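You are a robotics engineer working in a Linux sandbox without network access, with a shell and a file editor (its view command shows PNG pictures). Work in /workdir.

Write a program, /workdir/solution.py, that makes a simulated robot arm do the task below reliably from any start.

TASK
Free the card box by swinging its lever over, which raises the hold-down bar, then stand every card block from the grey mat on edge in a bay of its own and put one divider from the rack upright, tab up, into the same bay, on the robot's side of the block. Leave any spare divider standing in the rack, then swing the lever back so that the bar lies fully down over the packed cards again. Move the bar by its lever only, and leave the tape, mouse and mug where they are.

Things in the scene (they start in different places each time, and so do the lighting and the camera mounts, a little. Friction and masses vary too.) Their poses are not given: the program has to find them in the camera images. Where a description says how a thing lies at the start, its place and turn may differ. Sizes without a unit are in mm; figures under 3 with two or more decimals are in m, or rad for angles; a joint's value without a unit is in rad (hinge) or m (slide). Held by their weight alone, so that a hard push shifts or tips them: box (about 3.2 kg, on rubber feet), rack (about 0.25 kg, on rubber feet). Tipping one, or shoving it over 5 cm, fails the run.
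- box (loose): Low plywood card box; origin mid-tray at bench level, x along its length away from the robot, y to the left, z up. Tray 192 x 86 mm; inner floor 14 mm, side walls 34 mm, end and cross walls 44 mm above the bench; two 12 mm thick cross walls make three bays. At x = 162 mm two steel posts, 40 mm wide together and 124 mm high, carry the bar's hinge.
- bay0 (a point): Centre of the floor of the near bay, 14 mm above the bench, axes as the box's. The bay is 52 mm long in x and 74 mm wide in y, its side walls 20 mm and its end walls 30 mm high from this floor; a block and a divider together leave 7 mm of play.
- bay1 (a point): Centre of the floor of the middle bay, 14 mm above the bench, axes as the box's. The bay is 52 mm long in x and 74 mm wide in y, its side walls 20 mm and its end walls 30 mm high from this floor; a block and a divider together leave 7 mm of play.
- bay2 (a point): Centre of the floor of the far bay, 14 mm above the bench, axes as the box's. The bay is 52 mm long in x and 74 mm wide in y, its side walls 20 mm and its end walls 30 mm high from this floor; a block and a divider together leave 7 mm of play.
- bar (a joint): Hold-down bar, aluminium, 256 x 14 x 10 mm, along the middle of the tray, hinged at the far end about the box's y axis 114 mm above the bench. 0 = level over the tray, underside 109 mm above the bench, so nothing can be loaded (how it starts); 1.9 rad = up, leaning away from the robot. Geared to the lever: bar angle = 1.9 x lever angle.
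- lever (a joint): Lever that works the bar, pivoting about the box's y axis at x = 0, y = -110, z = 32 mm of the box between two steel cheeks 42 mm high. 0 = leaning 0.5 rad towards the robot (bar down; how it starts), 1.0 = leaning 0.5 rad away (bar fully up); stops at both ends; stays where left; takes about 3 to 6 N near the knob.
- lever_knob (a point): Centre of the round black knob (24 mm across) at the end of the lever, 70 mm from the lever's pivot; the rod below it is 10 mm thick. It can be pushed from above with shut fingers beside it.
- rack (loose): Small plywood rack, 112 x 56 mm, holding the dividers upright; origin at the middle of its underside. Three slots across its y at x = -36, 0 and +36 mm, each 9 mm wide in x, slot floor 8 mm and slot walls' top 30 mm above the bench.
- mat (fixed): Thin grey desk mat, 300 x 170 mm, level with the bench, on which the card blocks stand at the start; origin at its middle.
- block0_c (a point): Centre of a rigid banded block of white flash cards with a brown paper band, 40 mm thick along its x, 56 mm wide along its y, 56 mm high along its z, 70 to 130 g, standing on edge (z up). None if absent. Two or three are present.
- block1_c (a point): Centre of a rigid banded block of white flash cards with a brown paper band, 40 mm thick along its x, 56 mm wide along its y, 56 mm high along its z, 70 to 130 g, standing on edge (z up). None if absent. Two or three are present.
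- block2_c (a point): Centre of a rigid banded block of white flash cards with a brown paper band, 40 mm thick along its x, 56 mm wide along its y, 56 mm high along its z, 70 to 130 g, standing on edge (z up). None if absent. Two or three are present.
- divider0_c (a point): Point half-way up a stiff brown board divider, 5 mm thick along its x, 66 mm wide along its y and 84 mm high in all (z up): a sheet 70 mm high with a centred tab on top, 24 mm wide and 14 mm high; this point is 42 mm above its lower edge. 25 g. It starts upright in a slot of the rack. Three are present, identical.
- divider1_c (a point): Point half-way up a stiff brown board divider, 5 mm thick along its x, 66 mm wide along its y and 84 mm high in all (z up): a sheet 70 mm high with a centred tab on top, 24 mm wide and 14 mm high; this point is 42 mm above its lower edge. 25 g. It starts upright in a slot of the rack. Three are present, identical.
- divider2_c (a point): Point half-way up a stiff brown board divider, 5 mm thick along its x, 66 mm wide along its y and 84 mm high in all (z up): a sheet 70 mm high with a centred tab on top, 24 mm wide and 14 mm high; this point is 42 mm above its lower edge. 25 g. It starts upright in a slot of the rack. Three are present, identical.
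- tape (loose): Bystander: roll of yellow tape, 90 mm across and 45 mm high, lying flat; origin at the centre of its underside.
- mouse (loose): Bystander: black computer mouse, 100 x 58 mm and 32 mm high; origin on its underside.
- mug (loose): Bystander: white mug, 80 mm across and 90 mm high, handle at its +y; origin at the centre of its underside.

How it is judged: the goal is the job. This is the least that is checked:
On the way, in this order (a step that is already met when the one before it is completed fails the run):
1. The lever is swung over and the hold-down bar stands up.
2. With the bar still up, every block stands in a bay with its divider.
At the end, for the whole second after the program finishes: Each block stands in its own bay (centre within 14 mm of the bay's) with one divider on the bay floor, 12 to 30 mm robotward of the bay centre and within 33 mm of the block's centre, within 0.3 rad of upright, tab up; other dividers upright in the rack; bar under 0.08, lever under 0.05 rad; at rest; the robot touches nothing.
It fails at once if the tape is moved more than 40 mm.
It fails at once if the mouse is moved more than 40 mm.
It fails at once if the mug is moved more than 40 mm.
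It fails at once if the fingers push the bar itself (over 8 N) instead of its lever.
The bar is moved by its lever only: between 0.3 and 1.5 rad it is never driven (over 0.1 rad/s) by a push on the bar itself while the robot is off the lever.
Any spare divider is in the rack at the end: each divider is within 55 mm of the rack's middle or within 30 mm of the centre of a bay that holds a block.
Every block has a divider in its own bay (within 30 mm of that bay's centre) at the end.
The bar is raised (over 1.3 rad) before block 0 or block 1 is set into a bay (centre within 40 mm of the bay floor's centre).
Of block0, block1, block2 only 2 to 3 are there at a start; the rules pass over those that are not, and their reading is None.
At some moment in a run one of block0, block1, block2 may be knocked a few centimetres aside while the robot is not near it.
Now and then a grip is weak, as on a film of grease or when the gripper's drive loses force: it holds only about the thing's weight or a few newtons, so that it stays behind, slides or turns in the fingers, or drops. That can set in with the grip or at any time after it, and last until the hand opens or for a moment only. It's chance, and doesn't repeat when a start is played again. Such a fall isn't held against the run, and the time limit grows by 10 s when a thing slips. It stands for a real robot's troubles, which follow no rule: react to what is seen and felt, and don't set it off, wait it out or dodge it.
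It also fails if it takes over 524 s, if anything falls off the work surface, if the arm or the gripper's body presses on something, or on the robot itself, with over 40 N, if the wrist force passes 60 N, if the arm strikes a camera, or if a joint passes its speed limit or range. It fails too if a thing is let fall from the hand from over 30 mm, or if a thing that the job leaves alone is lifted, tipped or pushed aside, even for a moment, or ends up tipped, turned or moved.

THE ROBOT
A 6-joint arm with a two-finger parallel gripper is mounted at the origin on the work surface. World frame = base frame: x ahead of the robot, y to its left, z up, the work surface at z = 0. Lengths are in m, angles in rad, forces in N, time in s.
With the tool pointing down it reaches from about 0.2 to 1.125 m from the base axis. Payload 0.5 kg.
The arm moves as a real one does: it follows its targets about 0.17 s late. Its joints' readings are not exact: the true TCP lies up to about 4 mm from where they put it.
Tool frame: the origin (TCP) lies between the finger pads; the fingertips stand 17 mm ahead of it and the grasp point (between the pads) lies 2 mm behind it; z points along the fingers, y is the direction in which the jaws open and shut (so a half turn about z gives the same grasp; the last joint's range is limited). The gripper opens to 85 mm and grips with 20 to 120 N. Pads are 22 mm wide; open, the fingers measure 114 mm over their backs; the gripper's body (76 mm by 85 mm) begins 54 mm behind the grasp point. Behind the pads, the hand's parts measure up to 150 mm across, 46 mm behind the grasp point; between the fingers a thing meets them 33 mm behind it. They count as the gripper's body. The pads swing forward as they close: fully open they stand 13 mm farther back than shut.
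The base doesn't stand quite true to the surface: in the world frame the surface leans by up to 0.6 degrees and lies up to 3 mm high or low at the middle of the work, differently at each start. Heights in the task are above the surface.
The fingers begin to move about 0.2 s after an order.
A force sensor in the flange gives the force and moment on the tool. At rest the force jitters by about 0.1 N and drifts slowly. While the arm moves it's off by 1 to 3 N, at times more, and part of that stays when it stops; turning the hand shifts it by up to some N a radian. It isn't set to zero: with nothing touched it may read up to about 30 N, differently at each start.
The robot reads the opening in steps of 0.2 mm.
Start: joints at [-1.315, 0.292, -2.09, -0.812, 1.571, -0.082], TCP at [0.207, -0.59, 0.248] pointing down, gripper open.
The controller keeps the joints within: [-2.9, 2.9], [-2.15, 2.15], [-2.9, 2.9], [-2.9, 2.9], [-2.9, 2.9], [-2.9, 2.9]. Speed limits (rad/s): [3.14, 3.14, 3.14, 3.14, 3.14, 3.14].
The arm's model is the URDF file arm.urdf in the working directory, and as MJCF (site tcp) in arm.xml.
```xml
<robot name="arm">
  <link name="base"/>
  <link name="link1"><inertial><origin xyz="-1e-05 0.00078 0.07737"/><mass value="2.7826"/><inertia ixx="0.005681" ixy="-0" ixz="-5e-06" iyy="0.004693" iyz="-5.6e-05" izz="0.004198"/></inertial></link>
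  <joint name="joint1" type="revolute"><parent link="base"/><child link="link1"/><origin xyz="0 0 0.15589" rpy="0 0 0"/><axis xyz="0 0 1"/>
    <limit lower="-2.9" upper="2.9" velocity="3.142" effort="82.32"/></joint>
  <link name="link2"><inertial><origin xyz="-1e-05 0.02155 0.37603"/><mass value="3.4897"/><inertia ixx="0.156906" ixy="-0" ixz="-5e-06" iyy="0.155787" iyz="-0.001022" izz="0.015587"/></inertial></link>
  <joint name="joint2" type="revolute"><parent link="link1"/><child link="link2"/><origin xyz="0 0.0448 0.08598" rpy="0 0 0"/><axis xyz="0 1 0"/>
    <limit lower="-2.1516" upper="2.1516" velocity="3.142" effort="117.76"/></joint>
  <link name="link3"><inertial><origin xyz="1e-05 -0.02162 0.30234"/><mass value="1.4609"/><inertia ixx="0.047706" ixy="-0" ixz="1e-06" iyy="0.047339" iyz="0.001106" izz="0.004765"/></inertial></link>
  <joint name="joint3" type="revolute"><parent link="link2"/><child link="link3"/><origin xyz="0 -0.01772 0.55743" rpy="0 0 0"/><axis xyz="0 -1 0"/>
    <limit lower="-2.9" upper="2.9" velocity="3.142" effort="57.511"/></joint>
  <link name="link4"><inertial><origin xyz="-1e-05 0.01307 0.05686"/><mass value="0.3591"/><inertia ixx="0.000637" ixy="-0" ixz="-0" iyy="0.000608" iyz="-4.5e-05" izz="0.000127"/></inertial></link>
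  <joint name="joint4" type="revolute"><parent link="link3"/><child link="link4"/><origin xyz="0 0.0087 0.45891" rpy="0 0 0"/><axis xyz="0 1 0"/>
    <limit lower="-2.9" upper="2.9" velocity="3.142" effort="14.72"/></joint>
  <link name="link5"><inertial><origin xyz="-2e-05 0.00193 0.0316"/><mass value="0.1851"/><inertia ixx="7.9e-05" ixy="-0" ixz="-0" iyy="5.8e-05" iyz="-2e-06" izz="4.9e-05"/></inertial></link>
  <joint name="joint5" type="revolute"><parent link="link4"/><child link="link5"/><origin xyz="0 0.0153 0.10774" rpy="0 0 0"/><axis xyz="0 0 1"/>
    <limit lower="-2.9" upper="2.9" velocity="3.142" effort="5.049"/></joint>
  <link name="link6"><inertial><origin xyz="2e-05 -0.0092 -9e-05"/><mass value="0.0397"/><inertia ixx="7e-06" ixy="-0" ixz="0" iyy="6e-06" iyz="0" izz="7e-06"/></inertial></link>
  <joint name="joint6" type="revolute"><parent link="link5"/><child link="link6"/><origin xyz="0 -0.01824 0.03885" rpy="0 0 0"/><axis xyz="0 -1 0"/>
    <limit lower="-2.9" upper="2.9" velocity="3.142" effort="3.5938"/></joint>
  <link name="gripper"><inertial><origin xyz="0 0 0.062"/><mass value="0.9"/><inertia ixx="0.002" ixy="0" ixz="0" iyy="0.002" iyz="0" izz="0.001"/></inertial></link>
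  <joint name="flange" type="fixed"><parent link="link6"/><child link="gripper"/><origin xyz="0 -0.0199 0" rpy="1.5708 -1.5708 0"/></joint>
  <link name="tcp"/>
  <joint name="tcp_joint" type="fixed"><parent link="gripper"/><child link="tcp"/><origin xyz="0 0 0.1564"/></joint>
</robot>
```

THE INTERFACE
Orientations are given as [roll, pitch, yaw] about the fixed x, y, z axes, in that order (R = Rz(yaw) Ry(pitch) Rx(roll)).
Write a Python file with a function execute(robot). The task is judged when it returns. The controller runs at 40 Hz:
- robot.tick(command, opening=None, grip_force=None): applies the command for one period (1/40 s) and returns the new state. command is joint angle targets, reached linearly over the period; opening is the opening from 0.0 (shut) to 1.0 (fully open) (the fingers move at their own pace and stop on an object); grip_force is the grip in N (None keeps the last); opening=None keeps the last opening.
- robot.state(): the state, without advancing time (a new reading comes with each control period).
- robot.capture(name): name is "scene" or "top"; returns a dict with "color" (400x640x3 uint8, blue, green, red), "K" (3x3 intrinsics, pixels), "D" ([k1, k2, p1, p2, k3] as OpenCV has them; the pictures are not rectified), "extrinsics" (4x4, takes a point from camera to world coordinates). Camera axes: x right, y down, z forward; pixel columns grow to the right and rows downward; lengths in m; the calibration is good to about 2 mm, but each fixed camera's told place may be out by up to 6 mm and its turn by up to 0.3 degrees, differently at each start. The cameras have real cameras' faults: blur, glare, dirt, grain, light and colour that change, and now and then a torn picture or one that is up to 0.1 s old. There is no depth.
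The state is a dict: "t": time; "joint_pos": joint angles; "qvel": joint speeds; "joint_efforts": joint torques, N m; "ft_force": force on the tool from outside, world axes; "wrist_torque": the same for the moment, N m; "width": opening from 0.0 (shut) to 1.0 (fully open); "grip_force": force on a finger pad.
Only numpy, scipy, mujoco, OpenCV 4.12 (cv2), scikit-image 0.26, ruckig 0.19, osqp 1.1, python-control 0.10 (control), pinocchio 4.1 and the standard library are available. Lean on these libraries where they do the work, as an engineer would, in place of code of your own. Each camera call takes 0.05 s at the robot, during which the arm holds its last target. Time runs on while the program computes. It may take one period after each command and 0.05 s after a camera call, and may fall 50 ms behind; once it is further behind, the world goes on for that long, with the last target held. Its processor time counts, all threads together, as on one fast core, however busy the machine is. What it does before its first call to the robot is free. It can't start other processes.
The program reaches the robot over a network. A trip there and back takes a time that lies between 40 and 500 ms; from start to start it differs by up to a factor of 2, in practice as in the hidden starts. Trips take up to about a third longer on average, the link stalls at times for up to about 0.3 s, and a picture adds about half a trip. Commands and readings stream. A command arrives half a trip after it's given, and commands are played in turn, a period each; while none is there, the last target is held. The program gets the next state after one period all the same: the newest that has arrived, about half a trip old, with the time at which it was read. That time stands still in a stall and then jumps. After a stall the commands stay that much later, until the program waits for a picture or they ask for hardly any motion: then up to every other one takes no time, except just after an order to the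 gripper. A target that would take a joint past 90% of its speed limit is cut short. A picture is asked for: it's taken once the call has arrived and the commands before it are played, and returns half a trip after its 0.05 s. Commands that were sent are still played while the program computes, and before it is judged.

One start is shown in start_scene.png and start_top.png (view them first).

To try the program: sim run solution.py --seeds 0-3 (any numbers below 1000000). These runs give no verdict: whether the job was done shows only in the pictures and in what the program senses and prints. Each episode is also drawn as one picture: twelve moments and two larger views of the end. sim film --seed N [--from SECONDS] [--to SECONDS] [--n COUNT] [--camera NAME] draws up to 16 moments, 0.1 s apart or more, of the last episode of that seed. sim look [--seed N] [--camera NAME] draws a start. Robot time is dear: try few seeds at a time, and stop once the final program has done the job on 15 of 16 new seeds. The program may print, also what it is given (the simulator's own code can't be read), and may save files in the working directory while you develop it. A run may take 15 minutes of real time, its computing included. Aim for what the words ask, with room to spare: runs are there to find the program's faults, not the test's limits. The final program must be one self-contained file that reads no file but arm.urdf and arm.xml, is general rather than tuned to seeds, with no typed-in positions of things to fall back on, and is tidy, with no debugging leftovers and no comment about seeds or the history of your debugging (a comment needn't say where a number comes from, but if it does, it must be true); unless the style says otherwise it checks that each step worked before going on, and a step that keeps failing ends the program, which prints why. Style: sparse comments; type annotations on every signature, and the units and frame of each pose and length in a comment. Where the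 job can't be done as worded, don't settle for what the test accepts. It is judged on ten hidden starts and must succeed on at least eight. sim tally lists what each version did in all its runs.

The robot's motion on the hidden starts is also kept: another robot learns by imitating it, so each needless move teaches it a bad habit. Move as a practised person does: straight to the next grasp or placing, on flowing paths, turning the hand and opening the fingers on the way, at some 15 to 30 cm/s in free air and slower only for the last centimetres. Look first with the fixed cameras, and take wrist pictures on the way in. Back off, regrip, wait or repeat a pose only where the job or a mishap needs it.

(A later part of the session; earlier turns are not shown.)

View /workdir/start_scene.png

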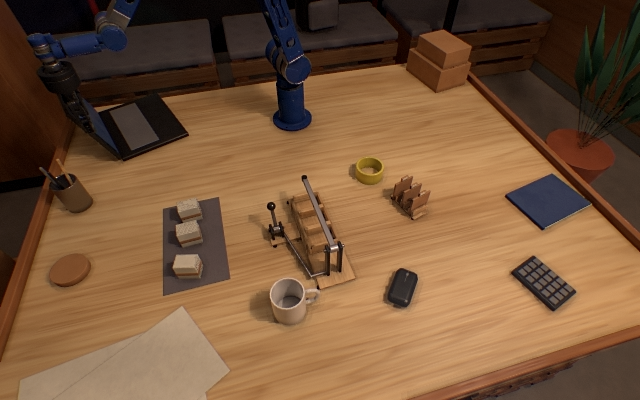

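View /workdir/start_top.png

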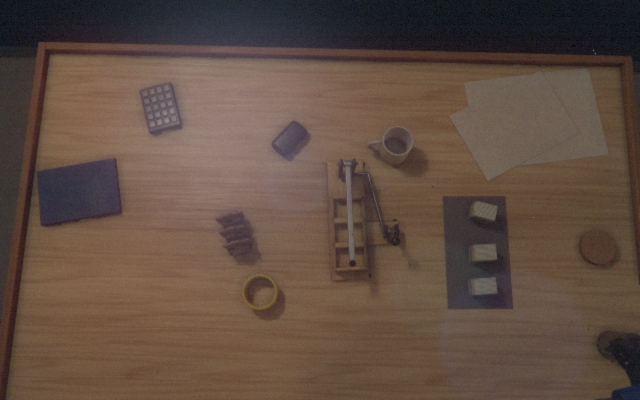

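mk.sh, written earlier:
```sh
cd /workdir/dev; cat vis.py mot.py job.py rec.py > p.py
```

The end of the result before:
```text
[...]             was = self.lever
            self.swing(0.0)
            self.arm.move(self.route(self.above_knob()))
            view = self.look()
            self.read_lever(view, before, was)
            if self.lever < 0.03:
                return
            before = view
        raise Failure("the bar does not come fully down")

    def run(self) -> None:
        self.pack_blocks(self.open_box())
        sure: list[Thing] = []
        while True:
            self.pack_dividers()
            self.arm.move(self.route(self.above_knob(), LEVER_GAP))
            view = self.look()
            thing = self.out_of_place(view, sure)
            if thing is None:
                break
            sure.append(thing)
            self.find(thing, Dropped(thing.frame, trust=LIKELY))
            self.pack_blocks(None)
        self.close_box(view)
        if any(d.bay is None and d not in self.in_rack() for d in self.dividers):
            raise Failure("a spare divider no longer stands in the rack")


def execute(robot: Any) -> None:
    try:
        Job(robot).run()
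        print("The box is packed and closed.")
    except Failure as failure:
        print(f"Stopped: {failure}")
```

```bash
cd /workdir/dev; cat > e.py <<'E'
from ed import F
j=F('job.py')
j.sub('''        offset = 0.0 if thing.is_block else self.wall_offset
        x = BAY_X[bay] + BLOCK_AHEAD + offset - (0.0 if thing.is_block else DIVIDER_BEHIND)
''','''        x = BAY_X[bay] + BLOCK_AHEAD + self.wall_offset - (0.0 if thing.is_block else DIVIDER_BEHIND)
''')
j.sub("pose(offset * self.box[:3, 0]) @ plan.pick","pose(self.wall_offset * self.box[:3, 0]) @ plan.pick")
j.sub("        arm, aim, over = self.arm, plan.rest, self.arm.hand\n","        arm, over = self.arm, self.arm.hand\n        aim = pose(-self.wall_offset * self.box[:3, 0]) @ plan.rest  # as the cameras have it\n")
j.sub("if thing.is_block and plan.across and early < 5 * MM:","if thing.is_block and plan.across and early < 7 * MM:")
j.sub("if early > 6 * MM or not","if early > 9 * MM or not")
j.sub("        arm = self.arm\n        inside = self.in_rack()\n","        arm, inside = self.arm, self.in_rack()\n")
j.sub("    def swing(self, target: float) -> None:\n        \"\"\"From above the knob, push it over with","    def swing(self, target: float) -> None:\n        \"\"\"From above the knob, push the lever to `target` rad with")
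j.save()
E
python e.py; sh mk.sh; python build.py; cd ..; sim run solution.py --seeds 300-303
```

```text
unused execute
unused annotations
unused __call__
unused __post_init__
1612
seed 300: ran (71.48 s, 3.0 s of it while the program computed)
  peaks (forces smoothed over 0.04 s; joint_speed as a share of its limit): {'wrist_N': 11.17, 'joint_speed': 0.56}
  printed:
    The box is packed and closed.
seed 301: ran (74.29 s, 2.4 s of it while the program computed)
  peaks (forces smoothed over 0.04 s; joint_speed as a share of its limit): {'wrist_N': 9.92, 'joint_speed': 0.46}
  printed:
    The box is packed and closed.
seed 302: ran (126.72 s, 14.22 s of it while the program computed)
  peaks (forces smoothed over 0.04 s; joint_speed as a share of its limit): {'wrist_N': 9.49, 'joint_speed': 0.51}
  printed:
    A block has moved by 28 mm.
    Looking for a block.
    Looking for a block.
    Looking for a block.
    Looking for a block.
    Looking for a block.
    Looking for a block.
    Looking for a block.
    Looking for a block.
    Stopped: a block is still not in its bay after 8 tries
seed 303: ran (101.33 s, 3.46 s of it while the program computed)
  peaks (forces smoothed over 0.04 s; joint_speed as a share of its limit): {'wrist_N': 17.57, 'joint_speed': 0.55}
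  printed:
    The grip on a block is weak; gripping again.
    The grip on a divider is weak; gripping again.
    The box is packed and closed.
seed 300 drawn, picture: /workdir/pics/film_96_300.png
seed 301 drawn, picture: /workdir/pics/film_96_301.png
seed 302 drawn, picture: /workdir/pics/film_96_302.png
seed 303 drawn, picture: /workdir/pics/film_96_303.png
4 run
```

View /workdir/pics/film_96_302.png

```bash
cd /workdir; sed 's/^TRIES = 8/TRIES = 2/' dev/p.py > dev/x.py; sim run dev/x.py --seeds 302; cd dev; OMP_NUM_THREADS=1 python t23.py $(ls -t data | head -1 | sed 's/r_//;s/.pkl//')
```

View /tmp/m.png

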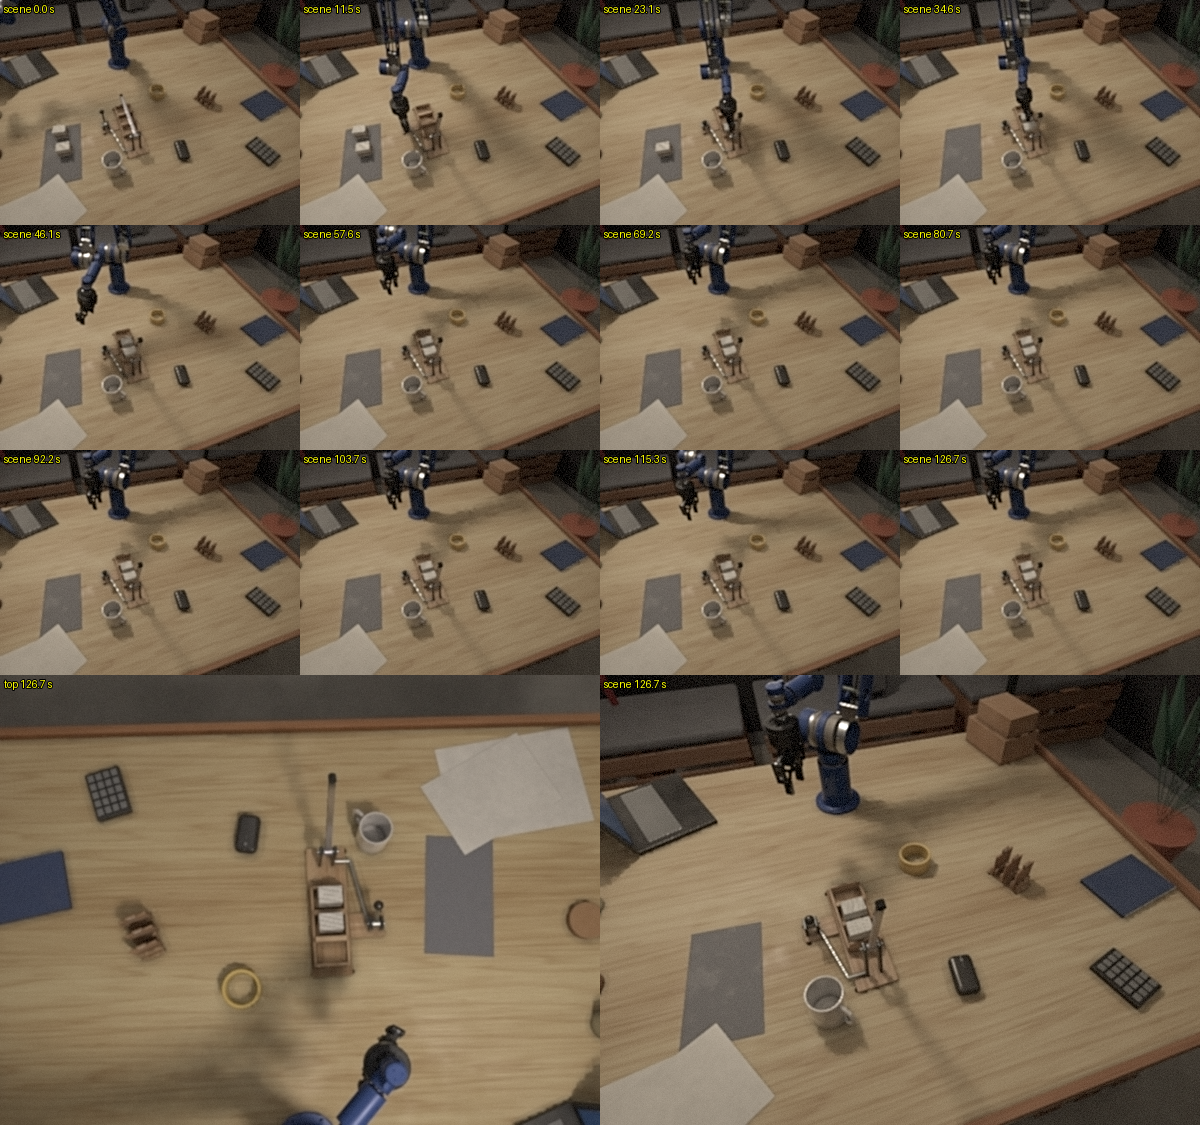

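```text
seed 302: ran (60.35 s, 5.0 s of it while the program computed)
  peaks (forces smoothed over 0.04 s; joint_speed as a share of its limit): {'wrist_N': 8.67, 'joint_speed': 0.52}
  printed:
    2.9 survey [0.6, 0.64, 0.71, 0.86, 0.47] [1.0, 0.97, 0.64]
    7.0 hand 0.86 [ 3.7  1.5 -1.2]
    12.7 lever 0.997 16.9 0.52
    12.7 track 0.53 26 0.1
    12.7 track 0.48 25 0.5
    12.7 track 0.34 26 0.2
    12.9  refound 0.66 28 27.5
    A block has moved by 28 mm.
    14.9 grip block 39.2 23
    18.7   held block 14.5 22 [-0.   0.9 -2. ] 0.003
    18.7   held block 17.5 24 [-0.   0.4 -2.2] 0.018
    22.6   lower [-5.5 -0.7  2.6] [-0.8 -1.   1.9]
    25.9 track 0.49 24 0.2
    25.9 track 0.58 28 0.3
    27.8 grip block 39.2 21
    31.6   held block 19.4 24 [-0.   0.  -2.2] -0.004
    31.6   held block 21.5 25 [ 0.  -0.  -2.6] -0.019
    33.7   lower [-3.3 -0.4  1.2] [-0.3 -1.1  2.5]
    37.5 track 0.55 25 0.0
    38.4 PLAN False [ 167.3 -332.9   28. ] False False 0.79 0.79 0.068 [-2.2 -0.  20.2]
    42.6 grip block 0.0 0
    Looking for a block.
    48.4 find block [0.9, 0.8, 0.2, 0.0, 0.2, 0.0, 15.3] 0.46 50 [ 197.9 -356.8   28. ] [  0.   0. 100.]
    53.3 grip block 0.0 0
    Looking for a block.
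    58.7 find block [0.8, 0.5, 0.5, 0.3, 0.2, 7.6, 15.3] 0.46 50 [ 197.6 -356.9   28. ] [  0.   0. 100.]
    Stopped: a block is still not in its bay after 2 tries
    id c457b3
    forces 9s:9 15s:10
seed 302 drawn, picture: /workdir/pics/film_97_302.png
1 run
```

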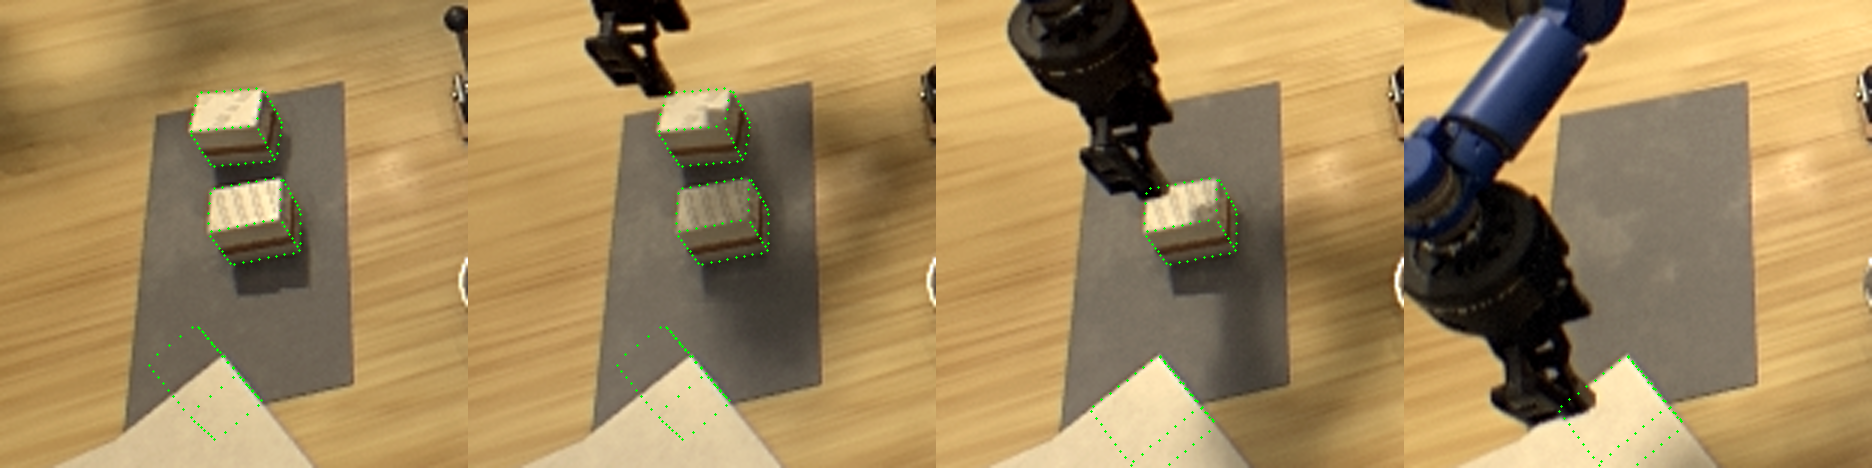

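```bash
cd /workdir/dev; sed -i "s/('106','828440')/('106','828440'),('302','c457b3')/" t25.py; cat > t30.py <<'E'
from t25 import *
from p import *
import multiprocessing as mp
def cover(views,frame,bl,th):
    a=b=0
    for v in views:
        s=EdgeScore(v,BLOCK,frame,bl,4); r=s.response[:,int(s.middle)-4:int(s.middle)+6].max(1); a+=(np.minimum(r/th,1))@s.weight; b+=s.weight.sum()
    return a/b
def band(v,frame,bl):
    out=[]
    for z in (-5.5,14):
        P=apply(frame,np.array([[x,y,z] for x in (-20,20) for y in range(-24,25,6)]+[[x,y,z] for y in (-28,28) for x in range(-16,17,8)])*MM)
        if not out: k=~hidden(P,v.eye,[*bl,*placed(BLOCK,frame)])
        if not k.any(): return np.nan
        out.append(v.sample(v.project(P[k]),v.log)[:,0].mean())
    return out[1]-out[0]
def two(a):
    n,d=a; p.log=lambda *a:0; fb=p.find_blocks; got=[]
    def f2(*a,**k): r=fb(*a,**k); got.append(r); return r
    p.find_blocks=f2
    j=p.Job.__new__(p.Job); j.robot=R(d); j.arm=p.Arm(j.robot); j.lever=0; j.survey(); p.find_blocks=fb
    vs=list(j.first.values()); fs=got[0]; out=[]
    for k,f in enumerate(fs):
        true=k<len(j.blocks) and not (n=='302' and k==2)
        bl=[q for m,g in enumerate(fs[:len(j.blocks)]) if m!=k for q in placed(BLOCK,g.frame)]
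        out.append((true,n,f.score/fs[0].score,cover(vs,f.frame,[],.3),cover(vs[:1],f.frame,bl,.3),cover(vs[1:],f.frame,[],.3),band(vs[0],f.frame,bl)))
    if n=='302':
        for f in fb(vs[:1],area(pose(fs[2].frame[:3,3]),(-60,60),(-60,60)),[],3,True): print('paper',round(f.quality,2),cover(vs[:1],f.frame,[],.3),band(vs[0],f.frame,[]))
    return out
res=sum(mp.Pool(4).map(two,starts()),[])
for tr in (1,0):
    A=np.array([r[2:] for r in res if r[0]==tr]); print(tr,len(A)); print(np.nanpercentile(A,[0,2,10,50,90,98,100],axis=0))
print([r for r in res if r[1]=='302'])
E
OMP_NUM_THREADS=1 python t30.py
```

```text
1 141
[[0.66 0.88 0.86 0.88 0.12]
 [0.73 0.92 0.89 0.95 0.16]
 [0.79 0.95 0.93 0.97 0.33]
 [0.96 0.98 0.98 1.   0.57]
 [1.   1.   1.   1.   0.79]
 [1.   1.   1.   1.   0.92]
 [1.   1.   1.   1.   0.97]]
0 63
[[ 0.05  0.14  0.16  0.11 -0.2 ]
 [ 0.07  0.26  0.18  0.22 -0.16]
 [ 0.09  0.32  0.3   0.32 -0.08]
 [ 0.21  0.55  0.45  0.61  0.02]
 [ 0.33  0.7   0.67  0.75  0.11]
 [ 0.43  0.77  0.78  0.83  0.17]
 [ 0.64  0.86  0.86  0.87  0.38]]
[(True, '302', 1.0, np.float64(0.9723395594235407), np.float64(0.9485416835549579), np.float64(1.0000000000000002), np.float32(0.63585114)), (True, '302', 0.97186648002637, np.float64(0.9675768406864101), np.float64(0.9403585239487315), np.float64(0.9999999999999999), np.float32(0.6565782)), (False, '302', 0.636362140209726, np.float64(0.45956159814030123), np.float64(0.33053994329751823), np.float64(0.601667738055386), np.float32(-0.04749888))]
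```

```bash
cd /workdir/dev; cat > e.py <<'E'
from ed import F
v=F('vis.py')
v.sub('''    def __call__(self, steps: Array) -> Array:
''','''    def pieces(self, steps: Array) -> Array:
        """The response of each edge piece for each change of pose, given as for `nudged`."""
''')
v.sub("        return (low + (high - low) * (at - index)) @ self.weight\n",'''        return low + (high - low) * (at - index)

    def __call__(self, steps: Array) -> Array:
        return self.pieces(steps) @ self.weight
''')
v.sub("    seen: float  # summed weight of the visible edge pieces\n","    seen: float  # summed weight of the visible edge pieces\n    cover: float  # the share of them that lie on some edge; low where only a corner matches\n")
v.sub("    return Fit(frame, float(total), float(sum(s.weight.sum() for s in scores)))",'''    seen = float(sum(s.weight.sum() for s in scores))
    covered = sum(np.minimum(s.pieces(best[None] @ basis)[0] / 0.2, 1) @ s.weight for s in scores)
    return Fit(frame, float(total), seen, float(covered) / max(seen, 1e-6))''')
v.sub('''        found.append(max((fit(views, BLOCK, g, flat(6 * MM, 0.2), blockers) for g in guesses), key=lambda f: f.score))
    found.sort(key=lambda f: -f.score)
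''','''        found.append(max((fit(views, BLOCK, g, flat(6 * MM, 0.2), blockers) for g in guesses), key=lambda f: f.score))
    found = sorted((f for f in found if f.cover > 0.68), key=lambda f: -f.score)
''').save()
j=F('job.py')
j.sub("fixtures, 4)\n","fixtures, 5)\n        if len(blocks) < 2:\n            return False\n")
j.sub("math.sqrt(max(seen.quality, 0.0))\n","math.sqrt(max(seen.quality, 0.0)) * seen.cover\n")
j.sub("log('track',round(seen.quality,2),","log('track',round(seen.cover,2),round(seen.quality,2),")
j.sub("[round(f.score/blocks[0].score,2) for f in blocks]","[(round(f.score/blocks[0].score,2),round(f.cover,2)) for f in blocks]")
j.save()
E
python e.py; sh mk.sh; export OMP_NUM_THREADS=1; python t25.py | sed 's/^\([0-9]* [A-Za-z]*\) .*\], \[(1.0/\1 [(1.0/' | cut -c1-120
cat > t24.py <<'E'
from t19 import *
import glob
for h in 'c457b3 b8677d b70998 d7e4a0 58a2a8 828440 77c869 12835f e1a287 4ee445 ac7335 299822'.split():
    T,C,D=pickle.load(open(f'dev/data/r_{h}.pkl','rb'))
    nb=sum(n=='block' for n,f,b in D['looks'][0]['things'])
    ks=[k for k,L in enumerate(D['looks']) if L['names']==['scene'] and 'held' not in L][1:1+nb]
    for k in ks:
        L=D['looks'][k]; j,t,v,cs=job(h,dict(look=k,i=L['i'],k=0,card=[.3,.3])); j.lever=1
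        msg=[]; p.log=lambda *a:msg.append(a[1:] if a[0]=='track' else a)
        print(h,k,j.track_blocks(v[0]) is not None,*msg)
E
python t24.py;  python t19.py db b70998 12835f ac7335 e1a287| grep -v "tplan\|PLAN\|  t "
```

```text
0 True [(1.0, 0.95), (0.86, 0.94), (0.74, 0.85)]) 3 4.7 [ 0.43 -0.28] -0.03
1 True [(1.0, 0.93), (0.96, 0.96), (0.74, 0.82), (0.21, 0.84)]) 3 4.5 [ 0.58 -0.25] 0.04
2 True [(1.0, 0.99), (0.99, 0.97), (0.86, 0.95)]) 3 4.8 [ 0.42 -0.42] -0.41
3 True [(1.0, 0.96), (0.91, 0.93), (0.77, 0.91), (0.31, 0.69)]) 3 4.8 [ 0.59 -0.31] 0.00
4 True [(1.0, 0.95), (0.97, 0.98), (0.86, 0.97)]) 3 4.7 [ 0.51 -0.22] 0.04
5 True [(1.0, 0.99), (0.98, 0.97)]) 2 4.7 [0.54 0.22] -0.38
6 True [(1.0, 0.97), (0.93, 0.94)]) 2 4.6 [0.58 0.36] -0.04
7 True [(1.0, 0.96), (0.96, 0.93), (0.94, 0.95), (0.33, 0.72)]) 3 4.8 [ 0.49 -0.26] 0.12
8 True [(1.0, 0.93), (0.78, 0.95)]) 2 4.4 [0.51 0.29] -0.12
9 True [(1.0, 0.98), (0.99, 0.98)]) 2 4.2 [0.57 0.36] 0.29
10 True [(1.0, 0.98), (0.88, 0.96)]) 2 4.6 [ 0.62 -0.32] 0.35
11 True [(1.0, 0.93), (0.98, 0.96), (0.68, 0.94)]) 3 4.9 [0.39 0.23] -0.28
12 True [(1.0, 0.98), (0.95, 1.0), (0.91, 0.94)]) 3 6.4 [ 0.44 -0.32] -0.33
13 True [(1.0, 0.98), (1.0, 0.95)]) 2 4.4 [ 0.5  -0.26] -0.25
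14 True [(1.0, 1.0), (0.91, 0.99)]) 2 5.0 [0.52 0.35] 0.32
15 True [(1.0, 1.0), (0.78, 0.97)]) 2 5.2 [0.57 0.2 ] -0.31
101 True [(1.0, 0.98), (1.0, 0.98), (0.95, 0.99), (0.19, 0.74)]) 3 5.1 [ 0.45 -0.23] 0.06
103 True [(1.0, 0.98), (0.89, 0.99), (0.77, 0.89)]) 3 4.6 [0.46 0.37] 0.15
104 True [(1.0, 0.98), (0.96, 0.98), (0.9, 0.9)]) 3 4.8 [0.49 0.4 ] 0.19
105 True [(1.0, 1.0), (0.92, 0.95), (0.89, 0.98)]) 3 4.8 [ 0.41 -0.2 ] 0.25
106 True [(1.0, 0.98), (0.96, 0.91)]) 2 4.8 [0.46 0.3 ] 0.03
302 True [(1.0, 0.95), (0.97, 0.94)]) 2 4.6 [0.5  0.38] 0.38
200 True [(1.0, 0.98), (0.93, 0.96)]) 2 4.7 [0.6  0.26] -0.34
201 True [(1.0, 0.95), (0.95, 0.96)]) 2 4.8 [0.51 0.21] -0.22
202 True [(1.0, 0.97), (0.92, 0.93), (0.89, 0.92)]) 3 5.8 [ 0.6  -0.35] 0.26
203 True [(1.0, 0.96), (0.87, 0.9), (0.77, 0.89)]) 3 4.9 [0.53 0.44] 0.03
204 True [(1.0, 0.99), (0.93, 0.99), (0.92, 1.0), (0.23, 0.71)]) 3 5.6 [0.43 0.34] -0.12
205 True [(1.0, 0.99), (0.82, 0.97), (0.66, 0.94)]) 3 5.0 [0.46 0.41] -0.08
206 True [(1.0, 0.95), (1.0, 0.93), (0.98, 0.98)]) 3 4.9 [ 0.42 -0.23] 0.25
207 True [(1.0, 0.96), (0.73, 0.9)]) 2 5.1 [ 0.46 -0.22] 0.07
208 True [(1.0, 0.97), (0.92, 0.97), (0.81, 1.0), (0.41, 0.7)]) 3 5.0 [ 0.46 -0.44] -0.08
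209 True [(1.0, 1.0), (0.79, 0.99), (0.69, 0.93)]) 3 4.4 [ 0.55 -0.21] 0.15
210 True [(1.0, 0.98), (0.94, 0.99), (0.91, 0.96)]) 3 4.6 [ 0.42 -0.26] -0.22
211 True [(1.0, 0.97), (0.93, 0.96), (0.82, 0.9)]) 3 4.8 [0.51 0.33] 0.01
212 True [(1.0, 1.0), (0.85, 0.95)]) 2 5.2 [ 0.54 -0.41] -0.15
213 True [(1.0, 0.99), (0.97, 0.97), (0.93, 0.99)]) 3 5.0 [0.49 0.34] -0.22
214 True [(1.0, 0.97), (0.94, 0.99), (0.78, 0.96)]) 3 5.3 [ 0.51 -0.31] -0.27
215 True [(1.0, 1.0), (0.93, 1.0), (0.92, 1.0)]) 3 5.2 [0.41 0.22] -0.06
216 True [(1.0, 1.0), (0.92, 0.97)]) 2 4.7 [ 0.39 -0.41] -0.13
217 True [(1.0, 0.95), (0.89, 0.95), (0.89, 0.97)]) 3 4.9 [ 0.48 -0.32] 0.01
218 True [(1.0, 0.93), (0.81, 0.93)]) 2 5.3 [ 0.62 -0.29] -0.22
219 True [(1.0, 1.0), (0.74, 0.99)]) 2 4.7 [ 0.47 -0.26] 0.01
220 True [(1.0, 0.92), (0.98, 0.93), (0.88, 0.86)]) 3 4.8 [ 0.5  -0.24] 0.28
221 True [(1.0, 0.97), (0.89, 0.94), (0.84, 0.99)]) 3 4.7 [0.52 0.32] -0.29
222 True [(1.0, 0.94), (0.99, 0.94), (0.96, 0.92), (0.28, 0.69)]) 3 5.0 [0.45 0.28] 0.17
223 True [(1.0, 0.92), (0.79, 0.91)]) 2 5.1 [ 0.57 -0.36] 0.06
224 True [(1.0, 1.0), (0.95, 0.95), (0.87, 0.99)]) 3 5.7 [0.51 0.31] 0.36
225 True [(1.0, 0.99), (0.86, 1.0)]) 2 6.5 [0.45 0.28] 0.09
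226 True [(1.0, 0.98), (0.86, 0.98), (0.84, 0.96)]) 3 4.6 [0.56 0.31] -0.27
227 True [(1.0, 0.93), (0.98, 0.97), (0.23, 0.72)]) 2 4.5 [ 0.56 -0.32] 0.19
228 True [(1.0, 0.98), (0.88, 0.94), (0.43, 0.72)]) 2 4.4 [0.53 0.25] 0.04
229 True [(1.0, 1.0), (0.93, 0.98), (0.84, 0.96)]) 3 4.9 [0.51 0.39] -0.09
230 True [(1.0, 1.0), (0.92, 0.96), (0.89, 0.96)]) 3 4.9 [ 0.41 -0.22] 0.18
231 True [(1.0, 0.95), (0.92, 0.95), (0.88, 0.94), (0.28, 0.73)]) 3 4.8 [ 0.49 -0.31] -0.15
c457b3 2 False (0.99, 0.53, 26, 0.1) (0.89, 0.48, 25, 0.5) (0.33, 0.34, 26, 0.2) (' refound', 0.34, 26, 0.2)
c457b3 4 False (0.98, 0.49, 24, 0.2) (0.55, 0.58, 28, 0.3)
c457b3 6 False (0.55, 0.55, 25, 0.0)
b8677d 2 False (0.0, 0.0, 0, 0.0) (1.0, 0.54, 6, 0.1) (0.98, 0.69, 15, 0.3)
A block has moved by 3 mm.
b8677d 4 False (1.0, 0.62, 15, 3.4) (' refound', 0.62, 15, 3.4) (0.96, 0.85, 20, 0.4)
A block has moved by 135 mm.
b8677d 6 False (0.15, -0.01, 20, 0.5) (' refound', 0.76, 21, 134.5)
b70998 2 False (0.98, 0.69, 26, 0.2) (0.88, 0.68, 26, 0.2) (0.95, 0.65, 20, 0.4)
A block has moved by 48 mm.
b70998 4 False (0.95, 0.73, 26, 0.2) (0.15, -0.04, 24, 0.9) (' refound', 0.69, 22, 48.2)
b70998 6 False (0.97, 0.6, 23, 0.4)
d7e4a0 2 False (1.0, 0.84, 26, 0.1) (1.0, 0.71, 19, 1.4) (1.0, 1.39, 13, 0.6)
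d7e4a0 4 False (1.0, 0.78, 23, 0.5) (1.0, 1.38, 13, 0.7)
d7e4a0 6 False (1.0, 1.26, 10, 0.5)
58a2a8 2 False (1.0, 0.89, 26, 0.3) (1.0, 0.77, 22, 0.9) (0.96, 0.86, 22, 0.2)
58a2a8 4 False (0.97, 0.87, 23, 0.5) (0.96, 0.86, 23, 0.2)
58a2a8 6 False (0.96, 0.8, 19, 0.4)
828440 2 False (1.0, 0.8, 26, 0.1) (0.87, 0.42, 26, 1.0)
828440 4 False (0.98, 0.66, 25, 0.4)
77c869 2 False (0.97, 1.06, 24, 0.5) (0.95, 0.78, 26, 0.2) (0.9, 0.69, 21, 0.8)
77c869 4 False (0.97, 0.93, 24, 0.4) (0.96, 0.77, 26, 0.0)
77c869 6 False (0.95, 0.6, 24, 0.3)
12835f 2 False (1.0, 0.98, 14, 0.6) (0.98, 0.71, 17, 0.3)
12835f 4 False (0.96, 0.81, 24, 0.4)
e1a287 2 False (0.97, 0.75, 24, 0.2) (0.9, 0.63, 15, 0.5)
A block has moved by 51 mm.
e1a287 4 False (0.48, 0.13, 26, 2.7) (' refound', 0.78, 26, 51.1)
4ee445 2 False (0.93, 0.8, 26, 0.2) (0.91, 0.72, 23, 0.4) (0.88, 0.63, 26, 0.4)
4ee445 4 False (0.98, 0.78, 26, 0.0) (0.88, 0.59, 23, 0.7)
4ee445 6 False (0.9, 0.69, 25, 0.4)
ac7335 2 False (0.88, 0.61, 26, 0.8) (0.96, 0.68, 25, 0.3) (0.99, 0.51, 19, 0.3)
ac7335 4 False (0.88, 0.62, 26, 0.6) (0.91, 0.65, 26, 1.1)
ac7335 6 False (0.93, 0.62, 26, 0.9)
299822 2 False (0.97, 0.6, 22, 0.2) (1.0, 0.6, 10, 2.6)
299822 4 False (0.99, 0.64, 24, 0.6)
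12835f divider
    find divider [15.5, 3.2, 3.6, 3.3, 1.0, 0.9, 0.7, 0.9, 3.4, 3.3, 16.2, 3.2, 3.4, 0.9, 0.0, 1.8, 3.3, 12.9, 3.1, 3.6, 1.8] 0.38 60 [132.1 146.5   2.5] [-100.   -0.   -0.]
12835f divider
    find divider [14.1, 1.7, 3.5, 1.7, 10.9, 1.7, 3.6, 1.6, 11.1, 1.7, 3.5, 1.6, 14.5, 1.7, 3.5, 1.6, 14.1, 1.7, 3.5, 1.6, 30.2] 0.33 57 [122.  152.6   2.5] [-100.    0.    0.]
12835f divider
    find divider [15.4, 2.5, 3.6, 2.6, 15.2, 2.5, 3.5, 2.7, 13.5, 2.3, 3.6, 2.6, 15.3, 2.5, 3.6, 2.6, 15.4, 2.5, 3.5, 2.6, 29.0] 0.33 57 [117.1 158.4   2.5] [-100.    0.    0.]
12835f divider
    find divider [13.7, 9.9, 4.6, 8.0, 13.8, 9.9, 4.1, 8.1, 13.8, 9.8, 4.6, 8.0, 13.7, 9.8, 4.1, 8.0, 13.9, 9.8, 4.6, 8.0, 23.6] 0.48 38 [ 21.8 146.9  42. ] [  0.   0. 100.]
ac7335 divider
    find divider [21.3, 6.6, 8.3, 3.9, 8.4, 3.9, 20.9, 6.6, 3.3, 8.2, 3.8, 20.3, 3.8, 20.6, 3.3, 6.7, 1.8, 0.4, 0.2, 0.6, 5.3] 0.42 56 [-56.1 266.6   2.5] [-100.   -0.    0.]
ac7335 divider
    find divider [6.8, 3.3, 0.0, 2.8, 0.0, 0.0, 0.0, 0.0, 8.5, 3.9, 0.0, 1.6, 7.7, 2.8, 0.0, 4.5, 7.8, 6.0, 3.7, 7.1, 10.7] 0.46 32 [42.  -2.3 58.5] [ -2.  -4. 100.]
ac7335 divider
    find divider [7.9, 1.5, 2.0, 2.0, 2.0, 2.0, 7.0, 1.6, 2.0, 2.0, 8.5, 1.6, 2.0, 2.1, 6.5, 1.6, 2.0, 2.0, 6.6, 1.6, 0.0] 0.34 62 [ 52.7 146.9   2.5] [-100.   -0.   -0.]
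ac7335 divider
    find divider [11.4, 8.0, 0.0, 10.3, 6.7, 3.2, 0.0, 2.8, 0.0, 0.0, 0.0, 0.0, 4.5, 3.5, 0.0, 6.3, 10.8, 6.6, 0.0, 5.9, 20.2] 0.5 35 [44.3  1.6 57.1] [ -6.   2. 100.]
e1a287 divider
    find divider [26.1, 13.3, 19.8, 14.7, 9.0, 4.1, 0.0, 3.4, 6.2, 4.4, 0.0, 5.0, 6.8, 5.4, 8.3, 6.2, 2.0, 2.4, 2.1, 1.6, 6.0] 0.69 49 [  37.4 -183.7   42. ] [  0.   0. 100.]
e1a287 divider
    find divider [31.5, 14.3, 22.5, 16.9, 31.6, 14.3, 22.1, 16.6, 8.5, 4.1, 0.0, 3.0, 8.0, 5.5, 0.0, 5.5, 6.6, 6.3, 0.0, 7.7, 1.1] 0.76 49 [  22.8 -186.    42. ] [  0.   0. 100.]
```

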